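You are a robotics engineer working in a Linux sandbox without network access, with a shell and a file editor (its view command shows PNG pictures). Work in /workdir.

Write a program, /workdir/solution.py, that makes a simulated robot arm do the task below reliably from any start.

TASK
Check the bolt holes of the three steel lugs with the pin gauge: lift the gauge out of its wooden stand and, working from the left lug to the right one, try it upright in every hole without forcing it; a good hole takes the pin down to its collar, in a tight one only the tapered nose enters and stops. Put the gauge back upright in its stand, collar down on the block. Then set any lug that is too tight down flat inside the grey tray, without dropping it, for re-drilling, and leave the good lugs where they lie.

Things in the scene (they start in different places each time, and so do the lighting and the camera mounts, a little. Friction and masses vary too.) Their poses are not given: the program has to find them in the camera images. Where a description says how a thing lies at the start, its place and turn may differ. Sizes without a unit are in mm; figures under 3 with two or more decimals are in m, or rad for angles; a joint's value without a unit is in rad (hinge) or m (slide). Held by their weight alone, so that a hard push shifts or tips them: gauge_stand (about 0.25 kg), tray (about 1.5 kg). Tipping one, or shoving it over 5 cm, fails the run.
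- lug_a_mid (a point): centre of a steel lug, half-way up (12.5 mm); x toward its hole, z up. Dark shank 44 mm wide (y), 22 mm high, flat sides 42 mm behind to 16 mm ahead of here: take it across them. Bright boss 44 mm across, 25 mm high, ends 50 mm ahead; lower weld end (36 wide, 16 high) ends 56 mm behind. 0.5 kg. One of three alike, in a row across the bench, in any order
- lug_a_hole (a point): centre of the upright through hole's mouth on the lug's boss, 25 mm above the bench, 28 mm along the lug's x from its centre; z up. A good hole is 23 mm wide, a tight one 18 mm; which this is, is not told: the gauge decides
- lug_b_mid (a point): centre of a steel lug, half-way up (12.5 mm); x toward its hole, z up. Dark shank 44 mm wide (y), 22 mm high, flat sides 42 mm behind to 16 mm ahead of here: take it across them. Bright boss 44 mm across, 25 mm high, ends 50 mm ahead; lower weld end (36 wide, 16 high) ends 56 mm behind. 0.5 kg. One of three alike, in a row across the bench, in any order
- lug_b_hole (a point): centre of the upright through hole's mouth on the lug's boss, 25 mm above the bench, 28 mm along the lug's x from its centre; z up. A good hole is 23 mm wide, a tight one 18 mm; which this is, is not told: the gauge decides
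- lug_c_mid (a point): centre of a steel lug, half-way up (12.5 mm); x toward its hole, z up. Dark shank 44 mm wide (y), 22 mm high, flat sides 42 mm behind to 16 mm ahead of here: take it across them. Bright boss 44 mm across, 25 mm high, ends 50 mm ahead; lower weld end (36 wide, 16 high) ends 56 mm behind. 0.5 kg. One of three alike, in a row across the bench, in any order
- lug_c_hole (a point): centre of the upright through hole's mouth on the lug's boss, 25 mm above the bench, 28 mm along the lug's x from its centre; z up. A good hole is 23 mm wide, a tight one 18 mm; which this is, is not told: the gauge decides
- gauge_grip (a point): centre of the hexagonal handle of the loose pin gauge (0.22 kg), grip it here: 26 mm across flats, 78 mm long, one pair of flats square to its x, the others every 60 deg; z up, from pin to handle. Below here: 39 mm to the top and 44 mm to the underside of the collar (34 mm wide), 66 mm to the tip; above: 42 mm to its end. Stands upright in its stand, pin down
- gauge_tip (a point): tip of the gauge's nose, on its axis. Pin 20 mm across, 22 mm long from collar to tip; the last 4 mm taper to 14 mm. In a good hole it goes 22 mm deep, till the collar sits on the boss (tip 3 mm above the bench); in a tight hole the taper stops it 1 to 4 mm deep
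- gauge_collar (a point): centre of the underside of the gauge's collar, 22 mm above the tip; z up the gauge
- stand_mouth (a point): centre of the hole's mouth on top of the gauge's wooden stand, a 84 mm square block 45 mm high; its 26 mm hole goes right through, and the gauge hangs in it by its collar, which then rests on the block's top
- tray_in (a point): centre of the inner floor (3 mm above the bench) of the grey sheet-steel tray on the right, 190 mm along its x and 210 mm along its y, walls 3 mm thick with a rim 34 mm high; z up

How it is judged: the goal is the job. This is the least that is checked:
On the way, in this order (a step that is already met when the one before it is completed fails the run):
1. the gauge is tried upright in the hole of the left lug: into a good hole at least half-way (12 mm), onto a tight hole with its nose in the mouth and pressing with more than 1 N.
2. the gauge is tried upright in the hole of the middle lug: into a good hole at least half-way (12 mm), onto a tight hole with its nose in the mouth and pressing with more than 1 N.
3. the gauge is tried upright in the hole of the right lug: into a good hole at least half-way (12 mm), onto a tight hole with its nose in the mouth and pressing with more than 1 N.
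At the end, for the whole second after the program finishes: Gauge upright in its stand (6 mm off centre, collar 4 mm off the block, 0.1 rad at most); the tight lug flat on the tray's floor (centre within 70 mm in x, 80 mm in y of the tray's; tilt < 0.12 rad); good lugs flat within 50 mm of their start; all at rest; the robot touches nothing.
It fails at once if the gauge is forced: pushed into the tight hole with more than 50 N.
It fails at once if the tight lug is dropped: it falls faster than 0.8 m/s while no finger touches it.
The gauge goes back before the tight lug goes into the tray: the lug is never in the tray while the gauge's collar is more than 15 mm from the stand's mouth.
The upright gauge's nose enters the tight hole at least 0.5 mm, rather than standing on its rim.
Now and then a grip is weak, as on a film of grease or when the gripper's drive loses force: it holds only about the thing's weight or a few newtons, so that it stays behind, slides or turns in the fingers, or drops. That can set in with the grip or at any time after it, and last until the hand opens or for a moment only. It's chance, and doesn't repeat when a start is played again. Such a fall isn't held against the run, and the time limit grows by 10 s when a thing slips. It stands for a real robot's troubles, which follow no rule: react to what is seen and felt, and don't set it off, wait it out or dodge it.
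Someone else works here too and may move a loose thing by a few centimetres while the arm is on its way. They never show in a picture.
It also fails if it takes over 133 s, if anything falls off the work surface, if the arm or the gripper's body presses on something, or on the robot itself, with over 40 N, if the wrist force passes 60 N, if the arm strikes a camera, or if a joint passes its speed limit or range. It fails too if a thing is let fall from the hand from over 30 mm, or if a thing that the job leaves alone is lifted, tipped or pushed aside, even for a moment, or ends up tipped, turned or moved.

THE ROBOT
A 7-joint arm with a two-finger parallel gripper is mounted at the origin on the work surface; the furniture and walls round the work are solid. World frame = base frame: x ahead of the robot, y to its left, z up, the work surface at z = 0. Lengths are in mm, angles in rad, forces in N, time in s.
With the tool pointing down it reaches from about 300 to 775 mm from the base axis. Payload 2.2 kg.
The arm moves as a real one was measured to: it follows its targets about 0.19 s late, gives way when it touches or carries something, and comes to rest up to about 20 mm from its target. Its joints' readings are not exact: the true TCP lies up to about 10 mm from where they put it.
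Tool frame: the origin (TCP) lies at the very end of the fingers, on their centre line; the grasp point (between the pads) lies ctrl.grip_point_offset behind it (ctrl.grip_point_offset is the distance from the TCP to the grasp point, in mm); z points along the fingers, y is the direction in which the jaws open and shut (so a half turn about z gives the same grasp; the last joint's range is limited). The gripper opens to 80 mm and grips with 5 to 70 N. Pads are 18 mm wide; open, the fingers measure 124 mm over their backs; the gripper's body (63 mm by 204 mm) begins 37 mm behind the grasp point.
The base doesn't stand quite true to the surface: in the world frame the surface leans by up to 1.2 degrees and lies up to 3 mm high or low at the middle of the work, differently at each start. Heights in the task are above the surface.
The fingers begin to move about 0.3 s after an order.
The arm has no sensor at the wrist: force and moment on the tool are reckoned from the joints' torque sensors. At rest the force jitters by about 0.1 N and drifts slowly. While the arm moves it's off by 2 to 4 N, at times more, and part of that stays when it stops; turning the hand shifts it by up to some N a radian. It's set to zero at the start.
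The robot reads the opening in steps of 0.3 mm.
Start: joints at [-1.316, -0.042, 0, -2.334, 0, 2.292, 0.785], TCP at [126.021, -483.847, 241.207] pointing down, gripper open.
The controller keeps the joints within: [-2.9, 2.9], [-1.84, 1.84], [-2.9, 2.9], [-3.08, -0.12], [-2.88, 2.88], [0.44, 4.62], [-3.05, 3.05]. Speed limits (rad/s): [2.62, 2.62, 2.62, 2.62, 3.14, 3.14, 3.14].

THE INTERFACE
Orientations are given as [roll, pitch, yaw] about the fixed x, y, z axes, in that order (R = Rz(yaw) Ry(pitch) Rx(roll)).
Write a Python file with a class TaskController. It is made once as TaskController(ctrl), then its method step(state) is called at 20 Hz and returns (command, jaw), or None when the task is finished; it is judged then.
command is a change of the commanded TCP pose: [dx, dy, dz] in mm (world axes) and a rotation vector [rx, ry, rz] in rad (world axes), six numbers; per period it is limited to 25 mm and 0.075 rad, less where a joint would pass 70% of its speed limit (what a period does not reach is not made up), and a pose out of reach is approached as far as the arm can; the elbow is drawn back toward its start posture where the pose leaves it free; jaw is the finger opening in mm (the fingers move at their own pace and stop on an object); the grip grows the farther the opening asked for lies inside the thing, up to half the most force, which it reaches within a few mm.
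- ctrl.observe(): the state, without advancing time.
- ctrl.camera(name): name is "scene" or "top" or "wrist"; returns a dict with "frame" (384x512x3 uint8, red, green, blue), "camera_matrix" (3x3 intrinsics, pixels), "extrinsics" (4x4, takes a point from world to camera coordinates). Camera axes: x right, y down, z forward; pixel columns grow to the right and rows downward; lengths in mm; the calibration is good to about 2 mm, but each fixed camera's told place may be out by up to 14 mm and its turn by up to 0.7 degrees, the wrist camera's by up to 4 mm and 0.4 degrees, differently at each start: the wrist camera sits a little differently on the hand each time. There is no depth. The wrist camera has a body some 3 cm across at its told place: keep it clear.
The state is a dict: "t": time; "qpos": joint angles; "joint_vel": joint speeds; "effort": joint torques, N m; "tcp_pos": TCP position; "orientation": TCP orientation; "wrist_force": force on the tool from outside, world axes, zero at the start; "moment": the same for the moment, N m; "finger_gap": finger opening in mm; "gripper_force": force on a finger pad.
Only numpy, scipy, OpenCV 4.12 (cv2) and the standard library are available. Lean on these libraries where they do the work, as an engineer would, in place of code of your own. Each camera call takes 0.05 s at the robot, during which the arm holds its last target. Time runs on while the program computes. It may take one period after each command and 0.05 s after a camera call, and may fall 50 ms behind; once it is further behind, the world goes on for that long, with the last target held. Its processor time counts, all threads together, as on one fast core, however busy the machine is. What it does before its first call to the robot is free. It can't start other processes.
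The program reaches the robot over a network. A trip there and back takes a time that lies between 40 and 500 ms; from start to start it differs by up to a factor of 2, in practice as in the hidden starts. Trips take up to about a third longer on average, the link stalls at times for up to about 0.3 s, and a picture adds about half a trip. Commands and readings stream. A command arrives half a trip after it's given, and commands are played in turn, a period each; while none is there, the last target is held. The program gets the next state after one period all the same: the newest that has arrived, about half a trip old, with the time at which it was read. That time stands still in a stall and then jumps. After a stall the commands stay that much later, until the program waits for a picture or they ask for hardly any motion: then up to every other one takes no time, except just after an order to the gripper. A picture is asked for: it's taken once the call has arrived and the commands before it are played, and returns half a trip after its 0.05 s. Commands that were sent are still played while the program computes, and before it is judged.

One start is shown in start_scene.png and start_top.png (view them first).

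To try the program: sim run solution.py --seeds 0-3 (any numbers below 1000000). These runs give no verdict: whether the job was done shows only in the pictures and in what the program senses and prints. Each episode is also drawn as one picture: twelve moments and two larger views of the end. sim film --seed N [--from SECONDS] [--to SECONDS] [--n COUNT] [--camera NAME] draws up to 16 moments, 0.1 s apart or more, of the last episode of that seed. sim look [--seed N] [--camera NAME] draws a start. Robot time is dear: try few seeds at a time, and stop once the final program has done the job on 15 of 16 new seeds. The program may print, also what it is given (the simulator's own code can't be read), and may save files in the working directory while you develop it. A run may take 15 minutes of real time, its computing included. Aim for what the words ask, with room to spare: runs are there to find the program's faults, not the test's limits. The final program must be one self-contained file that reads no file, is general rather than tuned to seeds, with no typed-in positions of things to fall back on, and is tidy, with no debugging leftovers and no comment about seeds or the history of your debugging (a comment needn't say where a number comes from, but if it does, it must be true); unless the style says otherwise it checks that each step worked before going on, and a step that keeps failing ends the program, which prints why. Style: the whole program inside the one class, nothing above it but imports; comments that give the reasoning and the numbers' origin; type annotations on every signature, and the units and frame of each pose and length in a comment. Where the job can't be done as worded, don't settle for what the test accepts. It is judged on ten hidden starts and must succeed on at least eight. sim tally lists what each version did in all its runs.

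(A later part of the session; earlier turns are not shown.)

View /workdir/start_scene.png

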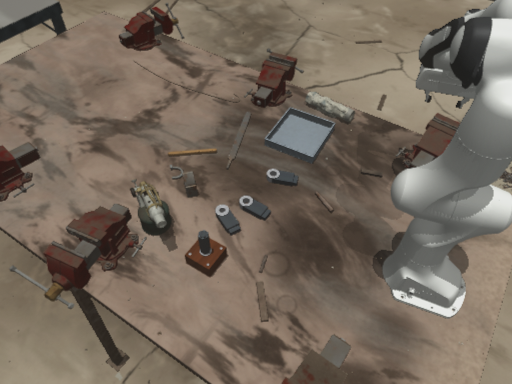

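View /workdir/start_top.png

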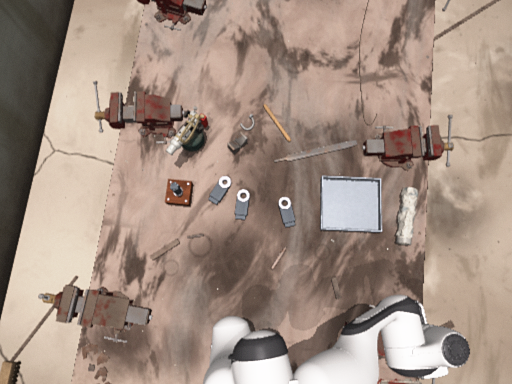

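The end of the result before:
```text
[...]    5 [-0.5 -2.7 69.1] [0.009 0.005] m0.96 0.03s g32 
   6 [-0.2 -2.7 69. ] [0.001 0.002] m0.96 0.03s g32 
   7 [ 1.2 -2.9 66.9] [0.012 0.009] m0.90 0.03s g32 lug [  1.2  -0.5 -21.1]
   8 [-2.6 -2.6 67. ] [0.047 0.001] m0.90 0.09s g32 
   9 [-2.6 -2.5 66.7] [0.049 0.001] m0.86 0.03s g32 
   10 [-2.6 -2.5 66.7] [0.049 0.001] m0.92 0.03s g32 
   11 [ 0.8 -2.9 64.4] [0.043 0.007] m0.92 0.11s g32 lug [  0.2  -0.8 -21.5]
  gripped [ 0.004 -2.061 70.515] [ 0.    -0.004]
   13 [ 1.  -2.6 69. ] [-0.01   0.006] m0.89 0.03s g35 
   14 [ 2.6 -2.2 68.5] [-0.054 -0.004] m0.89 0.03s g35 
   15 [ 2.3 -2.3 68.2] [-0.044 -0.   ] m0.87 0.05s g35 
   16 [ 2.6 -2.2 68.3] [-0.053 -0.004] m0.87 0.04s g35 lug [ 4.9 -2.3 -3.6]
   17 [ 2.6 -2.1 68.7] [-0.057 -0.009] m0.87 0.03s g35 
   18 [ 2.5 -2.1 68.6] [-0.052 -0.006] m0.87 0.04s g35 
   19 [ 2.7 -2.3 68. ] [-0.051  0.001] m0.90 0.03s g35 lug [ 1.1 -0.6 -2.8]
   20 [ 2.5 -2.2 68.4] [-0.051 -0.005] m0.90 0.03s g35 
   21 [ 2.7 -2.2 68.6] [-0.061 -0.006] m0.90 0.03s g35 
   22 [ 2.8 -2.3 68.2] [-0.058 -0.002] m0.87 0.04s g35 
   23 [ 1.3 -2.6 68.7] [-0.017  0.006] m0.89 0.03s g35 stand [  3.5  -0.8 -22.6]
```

```bash
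cd /workdir; sed -n 95,480p solution.py
```

```text
            return None
        return self._command(), self.jaw

    def _say(self, text: str) -> None:
        print(f"{self.state['t']:6.1f} s  {text}")

    # ------------------------------------------------------------------ the job

    def _job(self) -> Generator:
        shot = self._shoot("wrist")  # the arm is still, so picture and readings agree
        self.mount = np.linalg.inv(shot["extrinsics"] @ self._tool())
        self.lugs, self.stand, self.tray = self._survey(self._view(self._shoot("top")))
        self.surveyed = [pose[:3, 3].copy() for pose in (self.stand, *self.lugs)]
        self.gauge = self.stand
        self.tray_aside = self._tray_from_aside(self._view(self._shoot("scene")), self.tray)

        tight = yield from self._check_lugs()
        self.tray = self._pose(self._survey_error(len(self.lugs))) @ self.tray
        for count, index in enumerate(tight):
            # Several lugs go side by side, 62 mm apart, which leaves room for a finger between them.
            yield from self._reject_lug(index, 62.0 * (count - (len(tight) - 1) / 2))
        self._say(f"done: gauge in its stand, {len(tight)} lug(s) in the tray")

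    def _survey_error(self, count: int) -> np.ndarray:
        """World shift (mm) that corrects the top camera, judged by the stand and the first count lugs."""
        errors = [pose[:3, 3] - seen for pose, seen in zip((self.stand, *self.lugs[:count]), self.surveyed)]
        return np.median(errors + [np.zeros(3)] * (count % 2), axis=0)  # a median ignores a thing that was moved

    def _check_lugs(self) -> Generator[None, None, list[int]]:
        """Try every hole and put the gauge back. Returns the indices of the tight lugs."""
        good, failures, in_stand = [], [0] * 4, True
        while True:
            try:
                if self.held is None:
                    yield from self._take_gauge(in_stand)
                    in_stand = False
                if len(good) == len(self.lugs):
                    in_stand = yield from self._return_gauge()
                    if in_stand:
                        return [index for index, passed in enumerate(good) if not passed]
                else:
                    good.append((yield from self._try_lug(len(good))))
                    if self.slipped and good[-1]:
                        yield from self._regrip(self.lugs[len(good) - 1])
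                    # Only between two lugs may the gauge travel lower than the stand's top.
                    yield from self._lift_gauge(self.lugs[len(good) - 1][2, 3] + (38 if len(good) == 3 else 24))
            except RuntimeError as failure:
                failures[len(good)] += 1
                if failures[len(good)] >= self.TRIES:
                    raise
                self._say(f"{failure}; trying again")
                yield from self._back_off()

    def _back_off(self) -> Generator:
        """After a failed step: rise straight up, clear of whatever is below, with the hand open if it is empty."""
        self.goal = self._tool()
        if self.held is None:
            self.jaw, self.load = 80.0, 0.0
            yield from self._wait(self._delay() + 0.5)
        self.width = 0.0  # a loss now is noticed by the next step
        height = self.stand[2, 3] + (65 if self.held is not None else 130)
        yield from self._rise(max(5.0, height - self.goal[2, 3]), 80)
        self.free = True

    def _take_gauge(self, in_stand: bool) -> Generator:
        """Find the gauge, grip it across two flats and lift it clear."""
        # The camera stays on the robot's side of the hand, away from the tall things beyond the work.
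        yield from self._glide(self._downward(self.gauge[:3, 3] + [0, 0, 135], np.pi), 350)
        view = yield from self._look()
        self.stand = self._find(view, self.stand_model, self.stand)
        self.gauge = self._standing_gauge(view, self.stand, 4)
        for _ in range(self.TRIES):
            grasp = self._gauge_grasp()
            yield from self._glide(self._pose((0, 0, 55)) @ grasp, 200)
            yield from self._glide(grasp, 110)
            view = yield from self._look()
            before = self.gauge
            self.gauge = self._standing_gauge(view, before, 4)
            if np.linalg.norm(self.gauge[:2, 3] - before[:2, 3]) < 6:
                break
        self.jaw = 46.0
        yield from self._glide(self._gauge_grasp(), 40, fine=True)
        yield from self._settle(1.2, 2.0)
        yield from self._grip(self.gauge, 26.0, self.GAUGE_WEIGHT)
        yield from self._lift_gauge(self.stand[2, 3] + 18, just_gripped=True)

    def _standing_gauge(self, view: SimpleNamespace, guess: np.ndarray, span: float) -> np.ndarray:
        """World pose of the gauge standing within span (mm) of a guessed world pose."""
        gauge, match = self._locate(view, self.gauge_model, guess, span, np.pi / 6)
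        if match < 0.55:
            raise RuntimeError(f"the gauge is not where it should stand (match {match:.2f})")
        return gauge

    def _stood(self, gauge: np.ndarray, support: np.ndarray) -> np.ndarray:
        """A world pose of the gauge, set upright with its collar on a hole's mouth (world pose)."""
        seat = np.linalg.inv(support) @ gauge
        return support @ self._pose((seat[0, 3], seat[1, 3], 0), (0, 0, self._yaw(seat)))

    def _gauge_grasp(self) -> np.ndarray:
        """World pose of the tool on the handle: of the six pairs of flats, that with the camera towards the robot."""
        sixths = round((np.pi - self._yaw(self.gauge)) / (np.pi / 3))
        self.gauge = self._turned(self.gauge, [sixths * np.pi / 3])[0]
        return self.gauge @ self._pose((0, 0, self.GRIP_HEIGHT), (np.pi, 0, 0)) @ self._pose(-self.pads)

    def _lift_gauge(self, height: float, just_gripped: bool = False) -> Generator:
        """Draw the gauge straight up till its tip is at a world height (mm), and see that it came along."""
        yield from self._rise(height - self._apply(self.goal @ self.held, self.TIP)[2], 60, fine=True)
        self.free = True
        self._track_gauge((yield from self._look()), just_gripped)

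    def _regrip(self, support: np.ndarray) -> Generator:
        """Let go of the gauge, which has slipped and now hangs in a lug (world pose), and grip it afresh."""
        self._say("taking a new grip")
        self.gauge = self._stood(self._tool() @ self.held, support)
        yield from self._release(46.0)
        yield from self._glide(self._gauge_grasp(), 40, fine=True)
        self.gauge = self._standing_gauge((yield from self._look()), self.gauge, 4)
        yield from self._glide(self._gauge_grasp(), 40, fine=True)
        yield from self._settle(1.2, 2.0)
        yield from self._grip(self.gauge, 26.0, self.GAUGE_WEIGHT)

    def _track_gauge(self, view: SimpleNamespace, just_gripped: bool = False) -> None:
        """Measure the gauge in the hand, note whether it has slipped, and blank it out of the view."""
        guess = view.tool @ self.held
        across = np.arange(-5, 5.1) if just_gripped else [0]  # closing jaws centre it
        pose, match, slides = guess, 0.0, np.arange(-33, 18, 1.5)
        # First where it was, then slid along the handle, then as far as a weak grip would let it swing.
        for swings, aside, along, enough in (([0], [0], [0], 0.8), (np.arange(-0.06, 0.061, 0.02), [0], slides, 0.7),
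                                             (np.arange(-0.6, 0.61, 0.04), np.arange(-9, 10, 1.5), slides, 0.0)):
            shifts = self._grid(aside, across, along) @ guess[:3, :3].T
            rough = self._scan(view, self.gauge_model, self._swung(view, swings), shifts, 1.8)
            pose, match = max((pose, match), self._refine_gauge(view, rough), key=lambda fit: fit[1])
            if match > enough:
                break
        if match < 0.5:
            raise RuntimeError(f"the gauge is not to be seen in the hand (match {match:.2f})")
        self.held = np.linalg.inv(view.tool) @ pose
        if not self.slipped and self._has_slipped(3.5, 0.15):
            self._say("the gauge has slipped in the fingers")
        if just_gripped:  # the gripped handle shows where the middle of the jaws lies in the camera's terms
            self.pads[1] = self._apply(self.held, (0, 0, self.GRIP_HEIGHT))[1]
        self._blank(view, self.gauge_model.solids, pose)

    def _refine_gauge(self, view: SimpleNamespace, pose: np.ndarray) -> tuple[np.ndarray, float]:
        """World pose and match of the held gauge, from a rough world pose."""
        # Seen nearly end on, its lean and its distance are easily confused. So the handle's foot is
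        # fitted first, and then the gauge is swung about it until the faint top corner falls in place.
        foot = np.array([0.0, 0.0, 5.0])
        pose, match = self._fit(view, self.gauge_model, pose, (10, 10, 15, 0.1, 0.15, 0.2), foot)
        hexagon = self.gauge_model.solids[0][0]
        corner = np.c_[np.linspace(hexagon[[0, 0]], hexagon[[1, -1]], 16)[1:9].reshape(-1, 2), np.full(16, 83.0)]
        for _ in range(2):
            swung = [pose @ self._pose(foot, (0, angle, 0)) @ self._pose(-foot) for angle in np.arange(0.12, -0.12, -0.002)]
            pixels = np.array([self._pixels(view, self._apply(candidate, corner)) for candidate in swung])
            below, above = (self._sample(view.logs, pixels + [0, rows]).mean(2) for rows in (1.5, -1.5))
            steps = np.where(pixels[..., 1] < len(view.logs) - 3, below - above, 0.0)
            steps = np.abs(np.median(steps.reshape(-1, 8, 2), axis=1)).min(1)  # the weaker of its two edges
            # The first step from the foot's side is the corner; later ones belong to the round cap on it.
            # The faintest corner seen was a step of 5 %.
            strong = np.flatnonzero(steps > max(0.025, 0.3 * steps.max()))
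            if not len(strong):
                break
            pose = swung[strong[0] + steps[strong[0]:strong[0] + 6].argmax()]
            pose, match = self._fit(view, self.gauge_model, pose, (10, 10, 15, 0.1, 0.003, 0.2), foot)
        return pose, match

    def _swung(self, view: SimpleNamespace, angles: ArrayLike) -> list[np.ndarray]:
        """World poses of the held thing, swung between the pads by each of the angles (rad)."""
        return [view.tool @ self._pose(self.pads, (0, angle, 0)) @ self._pose(-self.pads) @ self.held
                for angle in angles]

    def _has_slipped(self, slide: float, swing: float) -> bool:
        """Note whether the held thing has slid (mm) or swung (rad) by more than this since it was gripped."""
        change = self.held @ np.linalg.inv(self.gripped)
        slid = (self._apply(change, self.pads) - self.pads)[[0, 2]]
        self.slipped = bool(self.slipped or np.linalg.norm(slid) > slide or abs(change[0, 2]) > swing)
        return self.slipped

    def _try_lug(self, index: int) -> Generator[None, None, bool]:
        """Try the gauge in a lug's hole and leave it there. Returns whether the hole is good."""
        if np.array_equal(self.lugs[index][:3, 3], self.surveyed[index + 1]):
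            self.lugs[index] = self._pose(self._survey_error(index)) @ self.lugs[index]
        self.lugs[index], depth, off_centre, force = yield from self._probe(self.lug_model, self.lugs[index])
        report = f"lug {index + 1}: {depth:.1f} mm deep, {off_centre:.1f} mm off centre, {force:.0f} N"
        if depth > 17 and off_centre < 4:
            self._say(f"{report}: good")
            return True
        # A nose on the rim would be 2 mm or more off centre; one seated in a tight mouth is centred by its taper.
        if 0.5 < depth < 7 and off_centre < 1.5 and (force > 2 or self.slipped):
            self._say(f"{report}: tight")
            return False
        raise RuntimeError(f"{report}: no clear verdict")

    def _return_gauge(self) -> Generator[None, None, bool]:
        """Hang the gauge in its stand, let go, and see from above that it is there."""
        self.stand, depth, off_centre, _ = yield from self._probe(self.stand_model, self.stand)
        if depth < self.PIN - 4 or off_centre > 5:
            raise RuntimeError(f"the gauge went {depth:.1f} mm into the stand, {off_centre:.1f} mm off centre")
        self.gauge = self._stood(self._tool() @ self.held, self.stand)
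        yield from self._release(70.0)
        yield from self._rise(75, 150)
        view = yield from self._look()
        self.stand = self._find(view, self.stand_model, self.stand)
        self.gauge = self._standing_gauge(view, self.gauge, 4)
        seat = np.linalg.inv(self.stand) @ self.gauge
        if np.linalg.norm(seat[:2, 3]) > 4.5 or abs(seat[2, 3]) > 3 or seat[2, 2] < np.cos(0.07):
            raise RuntimeError("the gauge does not sit right in its stand")
        self._say("the gauge is back in its stand")
        return True

    def _over(self, hole: np.ndarray, height: float, beyond: float = 0.0) -> np.ndarray:
        """World pose of the tool that stands the held gauge on a hole's axis (world pose), tip at a height (mm).

        beyond (mm) sets it off to the side away from the camera, so that the collar does not hide the hole.
        """
        # The hand keeps its heading, as far as the last joint's range allows.
        yaw = min(self._split(self.goal @ self.held @ self._pose((0, 0, 0), (np.pi, 0, 0)))[3],
                  np.arctan2(hole[1, 3], hole[0, 3]) + 3.3)
        gauge = self._turned(hole, [yaw - self._yaw(hole)])[0] @ self._pose((-beyond, 0, height + self.PIN))
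        return gauge @ np.linalg.inv(self.held)

    def _probe(self, model: SimpleNamespace,
               hole: np.ndarray) -> Generator[None, None, tuple[np.ndarray, float, float, float]]:
        """Lower the gauge into the hole of a thing last seen at a world pose, and push on it gently.

        Returns the thing's world pose, the tip's depth and distance from the hole's axis (mm), and the push (N).
        """
        height = max(20.0, self._apply(self.goal @ self.held, self.TIP)[2] - hole[2, 3])
        for _ in range(self.TRIES):
            yield from self._glide(self._over(hole, height, 18), 220)
            view = yield from self._look()
            self._track_gauge(view)
            guess, hole = hole, self._find(view, model, hole)
            if np.linalg.norm(hole[:2, 3] - guess[:2, 3]) < 12:  # else the view was a poor one
                break
        yield from self._glide(self._over(hole, 4.0), 70, fine=True)
        yield from self._settle(0.55, 1.5)

        def depth(tool: np.ndarray) -> float:
            return float(-self._apply(np.linalg.inv(hole) @ tool @ self.held, self.TIP)[2])

        # Slowly into the mouth. If a tight hole stops the nose (at 2.7 mm), the goal runs only 6 mm
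        # ahead, which is 3 N on an arm of about 0.55 N/mm.
        idle, waited = [], 0.0
        while depth(self._tool()) < 5.5 and waited < self._delay() + 0.1:
            self.free = self.free and depth(self._tool()) < -1
            if self.free or not idle:
                idle.append(self.state["wrist_force"][2])
            if depth(self.goal) < 9:
                yield from self._sink(hole[:3, 2], 9.0)
            else:
                waited += self.PERIOD
                yield from self._tick()
        self.free = False
        if depth(self._tool()) >= 5.5:
            while depth(self.goal) < self.PIN + 1.5 and self.misses[-1][2] < 7:
                yield from self._sink(hole[:3, 2], 28.0)
        # The rest of the push is asked for as a force: a goal pressed deeper would shove sideways too.
        weight = self.load
        for share in (0.25, 0.5, 0.75, 1, 1, 1, 1):
            self.load = weight - share * self.PUSH
            yield from self._tick()
        view = yield from self._look()
        force, self.load = self.state["wrist_force"][2] - np.mean(idle), weight
        self._track_gauge(view)
        hole, match = self._locate(view, model, hole, 5, 0.0, height_known=True)
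        if match < 0.45:
            raise RuntimeError(f"the hole is no longer under the gauge (match {match:.2f})")
        tip = self._apply(np.linalg.inv(hole) @ view.tool @ self.held, self.TIP)
        return hole, depth(view.tool), float(np.linalg.norm(tip[:2])), float(force)

    def _reject_lug(self, index: int, slot: float) -> Generator:
        """Carry a lug to the tray, slot (mm) along the tray's y from its middle."""
        for attempt in range(self.TRIES):
            try:
                if self.held is None:
                    yield from self._take_lug(index)
                yield from self._place_lug(index, slot)
                return
            except RuntimeError as failure:
                if attempt == self.TRIES - 1:
                    raise
                self._say(f"{failure}; trying again")
                yield from self._back_off()

    def _take_lug(self, index: int) -> Generator:
        """Grip a lug across its shank and lift it higher than the tray's rim."""
        lug = self.lugs[index]
        # At this height the fingers pass over the gauge, and the hand may turn its camera to the boss.
        yield from self._glide(self._downward([*self._apply(lug, self.LUG_CENTRE)[:2], self.stand[2, 3] + 120],
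                                              self._yaw(lug)), 300)
        self.jaw = 55.0  # 5.5 mm to spare on either side; wider, and a finger might land on a neighbour
        view = yield from self._look()
        for _ in range(self.TRIES):
            found = self._find(view, self.lug_model, lug)
            grasp = self._lug_grasp(found)
            above = self._pose((0, 0, 32)) @ found @ grasp  # fingertips some 12 mm over the boss
            if np.linalg.norm(above[:2, 3] - self.goal[:2, 3]) > 15:
                yield from self._glide(self._pose((0, 0, self.goal[2, 3] - above[2, 3])) @ above, 150)
            yield from self._glide(above, 180)
            view = yield from self._look()
            lug, match = self._locate(view, self.lug_model, found, 5, 0.0)
            if match > 0.45 and np.linalg.norm(lug[:2, 3] - found[:2, 3]) < 5:
                break
        else:
            raise RuntimeError("the lug does not stay where it was seen")
        self.lugs[index] = lug
        yield from self._glide(self._pose((0, 0, 26)) @ lug @ grasp, 40, fine=True)
        yield from self._settle(1.2, 3.0)
        self.free = False
        yield from self._glide(lug @ grasp, 35, fine=True)
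        yield from self._wait(self._delay() + 0.1)
        if self._tool()[2, 3] - self.goal[2, 3] > 7:
            raise RuntimeError("a finger has landed on something beside the lug")
        yield from self._grip(lug, 44.0, self.LUG_WEIGHT)
        yield from self._rise(55, 70, fine=True)  # the rim is 34 mm high
        self.free = True
        self._track_lug((yield from self._look()))
        if self.slipped:
            yield from self._set_down(lug)
            raise RuntimeError("the lug has slipped in the fingers and was put back")

    def _lug_grasp(self, lug: np.ndarray) -> np.ndarray:
        """Pose of the tool in the frame of a lug (given by its world pose) that keeps the hand clear of the gauge."""
        rim = self._rectangle(-98, 98, 108)
        tops = np.vstack([self._apply(self.gauge, np.c_[self._circle(15, 12), np.full(12, 86)]),
                          self._apply(self.stand, self._grid(np.linspace(-42, 42, 7), np.linspace(-42, 42, 7), [0])),
                          self._apply(self.tray, np.c_[np.linspace(rim, np.roll(rim, 1, 0), 15).reshape(-1, 2),
                                                       np.zeros(60)])])
        obstacles = np.vstack([tops - [0, 0, drop] for drop in range(0, 90, 15)])
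        best, best_room = np.eye(4), -np.inf
        # Best is upright over the centre of mass; failing that, farther along the flats, then leaning.
        for lean, along in self._grid((0, 0.15, -0.15, 0.3, -0.3), (0, 6, -8, -16)):
            # The pads' middle is 14 mm above the bench, which leaves the fingertips 5 mm above it.
            grasp = (self._pose((self.LUG_CENTRE[0] + along, 0, -11), (0, lean, 0))
                     @ self._pose((0, 0, 0), (np.pi, 0, 0)) @ self._pose(-self.pads))
            points = self._apply(np.linalg.inv(lug @ grasp), obstacles) - self.pads
            outside = np.c_[np.abs(points[:, :2]) - [31.5, 102], points[:, 2] + 37]  # the gripper's body
            room = min(outside.max(1).min(), np.linalg.norm(points + self.pads - self.mount[:3, 3], axis=1).min() - 20)
            if min(room, 7) > best_room:
                best, best_room = grasp, min(room, 7)
        return best

    def _track_lug(self, view: SimpleNamespace) -> None:
        """Measure the lug in the hand and note whether it has slipped."""
        shifts = self._grid(np.arange(-4, 4.1), np.arange(-3, 3.1), np.arange(-4, 17, 2.0)) @ view.tool[:3, :3].T
        pose = self._scan(view, self.lug_model, self._swung(view, np.arange(-0.6, 0.61, 0.1)), shifts, 3.0)
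        pose, match = self._fit(view, self.lug_model, pose, (3, 3, 3, 0.03, 0.1, 0.05), self.LUG_CENTRE)
        if match < 0.35:
            self.slipped = True
        else:
            self.held = np.linalg.inv(view.tool) @ pose
            self._has_slipped(5.0, 0.12)

    def _place_lug(self, index: int, slot: float) -> Generator:
        """Set the held lug down in the tray and see from above that it lies flat there."""
        for _ in range(self.TRIES):
            # The lug lies along the tray's x; the floor is 31 mm below the rim, the lug 25 mm high.
            place = self.tray @ self._pose((-self.LUG_CENTRE[0], slot, -6))
            hover = place @ np.linalg.inv(self.held)
            hover[2, 3] = self.goal[2, 3]
            if np.linalg.norm(hover[:2, 3] - self.goal[:2, 3]) < 12:
                break
            yield from self._glide(hover, 220)
            # The tray may have been moved. The lug hides it from the wrist camera and the arm from the top one.
            seen = self._tray_from_aside((yield from self._look("scene")), self.tray_aside)
            self.tray, self.tray_aside = self.tray @ np.linalg.inv(self.tray_aside) @ seen, seen
        self.lugs[index] = place
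        yield from self._set_down(place)
        yield from self._rise(150, 250)
        view = yield from self._look()
        lug = self.lugs[index] = self._find(view, self.lug_model, place)
        tray, _ = self._locate(view, self.tray_model, self.tray, 45, 0.2)
        centre = self._apply(np.linalg.inv(tray) @ lug, self.LUG_CENTRE)
        if abs(centre[0]) > 60 or abs(centre[1]) > 72:
            raise RuntimeError("the lug does not lie flat in the tray")
        self._say(f"lug {index + 1} lies in the tray, ({centre[0]:.0f}, {centre[1]:.0f}) mm from its middle")

    def _tray_from_aside(self, view: SimpleNamespace, tray: np.ndarray) -> np.ndarray:
        """World pose of the tray in a scene picture, some centimetres at most from a guessed world pose."""
        # The hand, and the wrist above it, as boxes in the tool frame.
        self._blank(view, [(self._rectangle(-45, 95, 115), -150.0, -30.0), (self._rectangle(-70, 70, 45), -60.0, 15.0),
                           (self._rectangle(-70, 70, 70), -330.0, -150.0)], self._tool())
        span = np.arange(-60, 61, 3)
        tray = self._scan(view, self.tray_model, self._turned(tray, np.arange(-0.3, 0.31, 0.05)),
                          self._grid(span, span, [0]), 0.8)
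```

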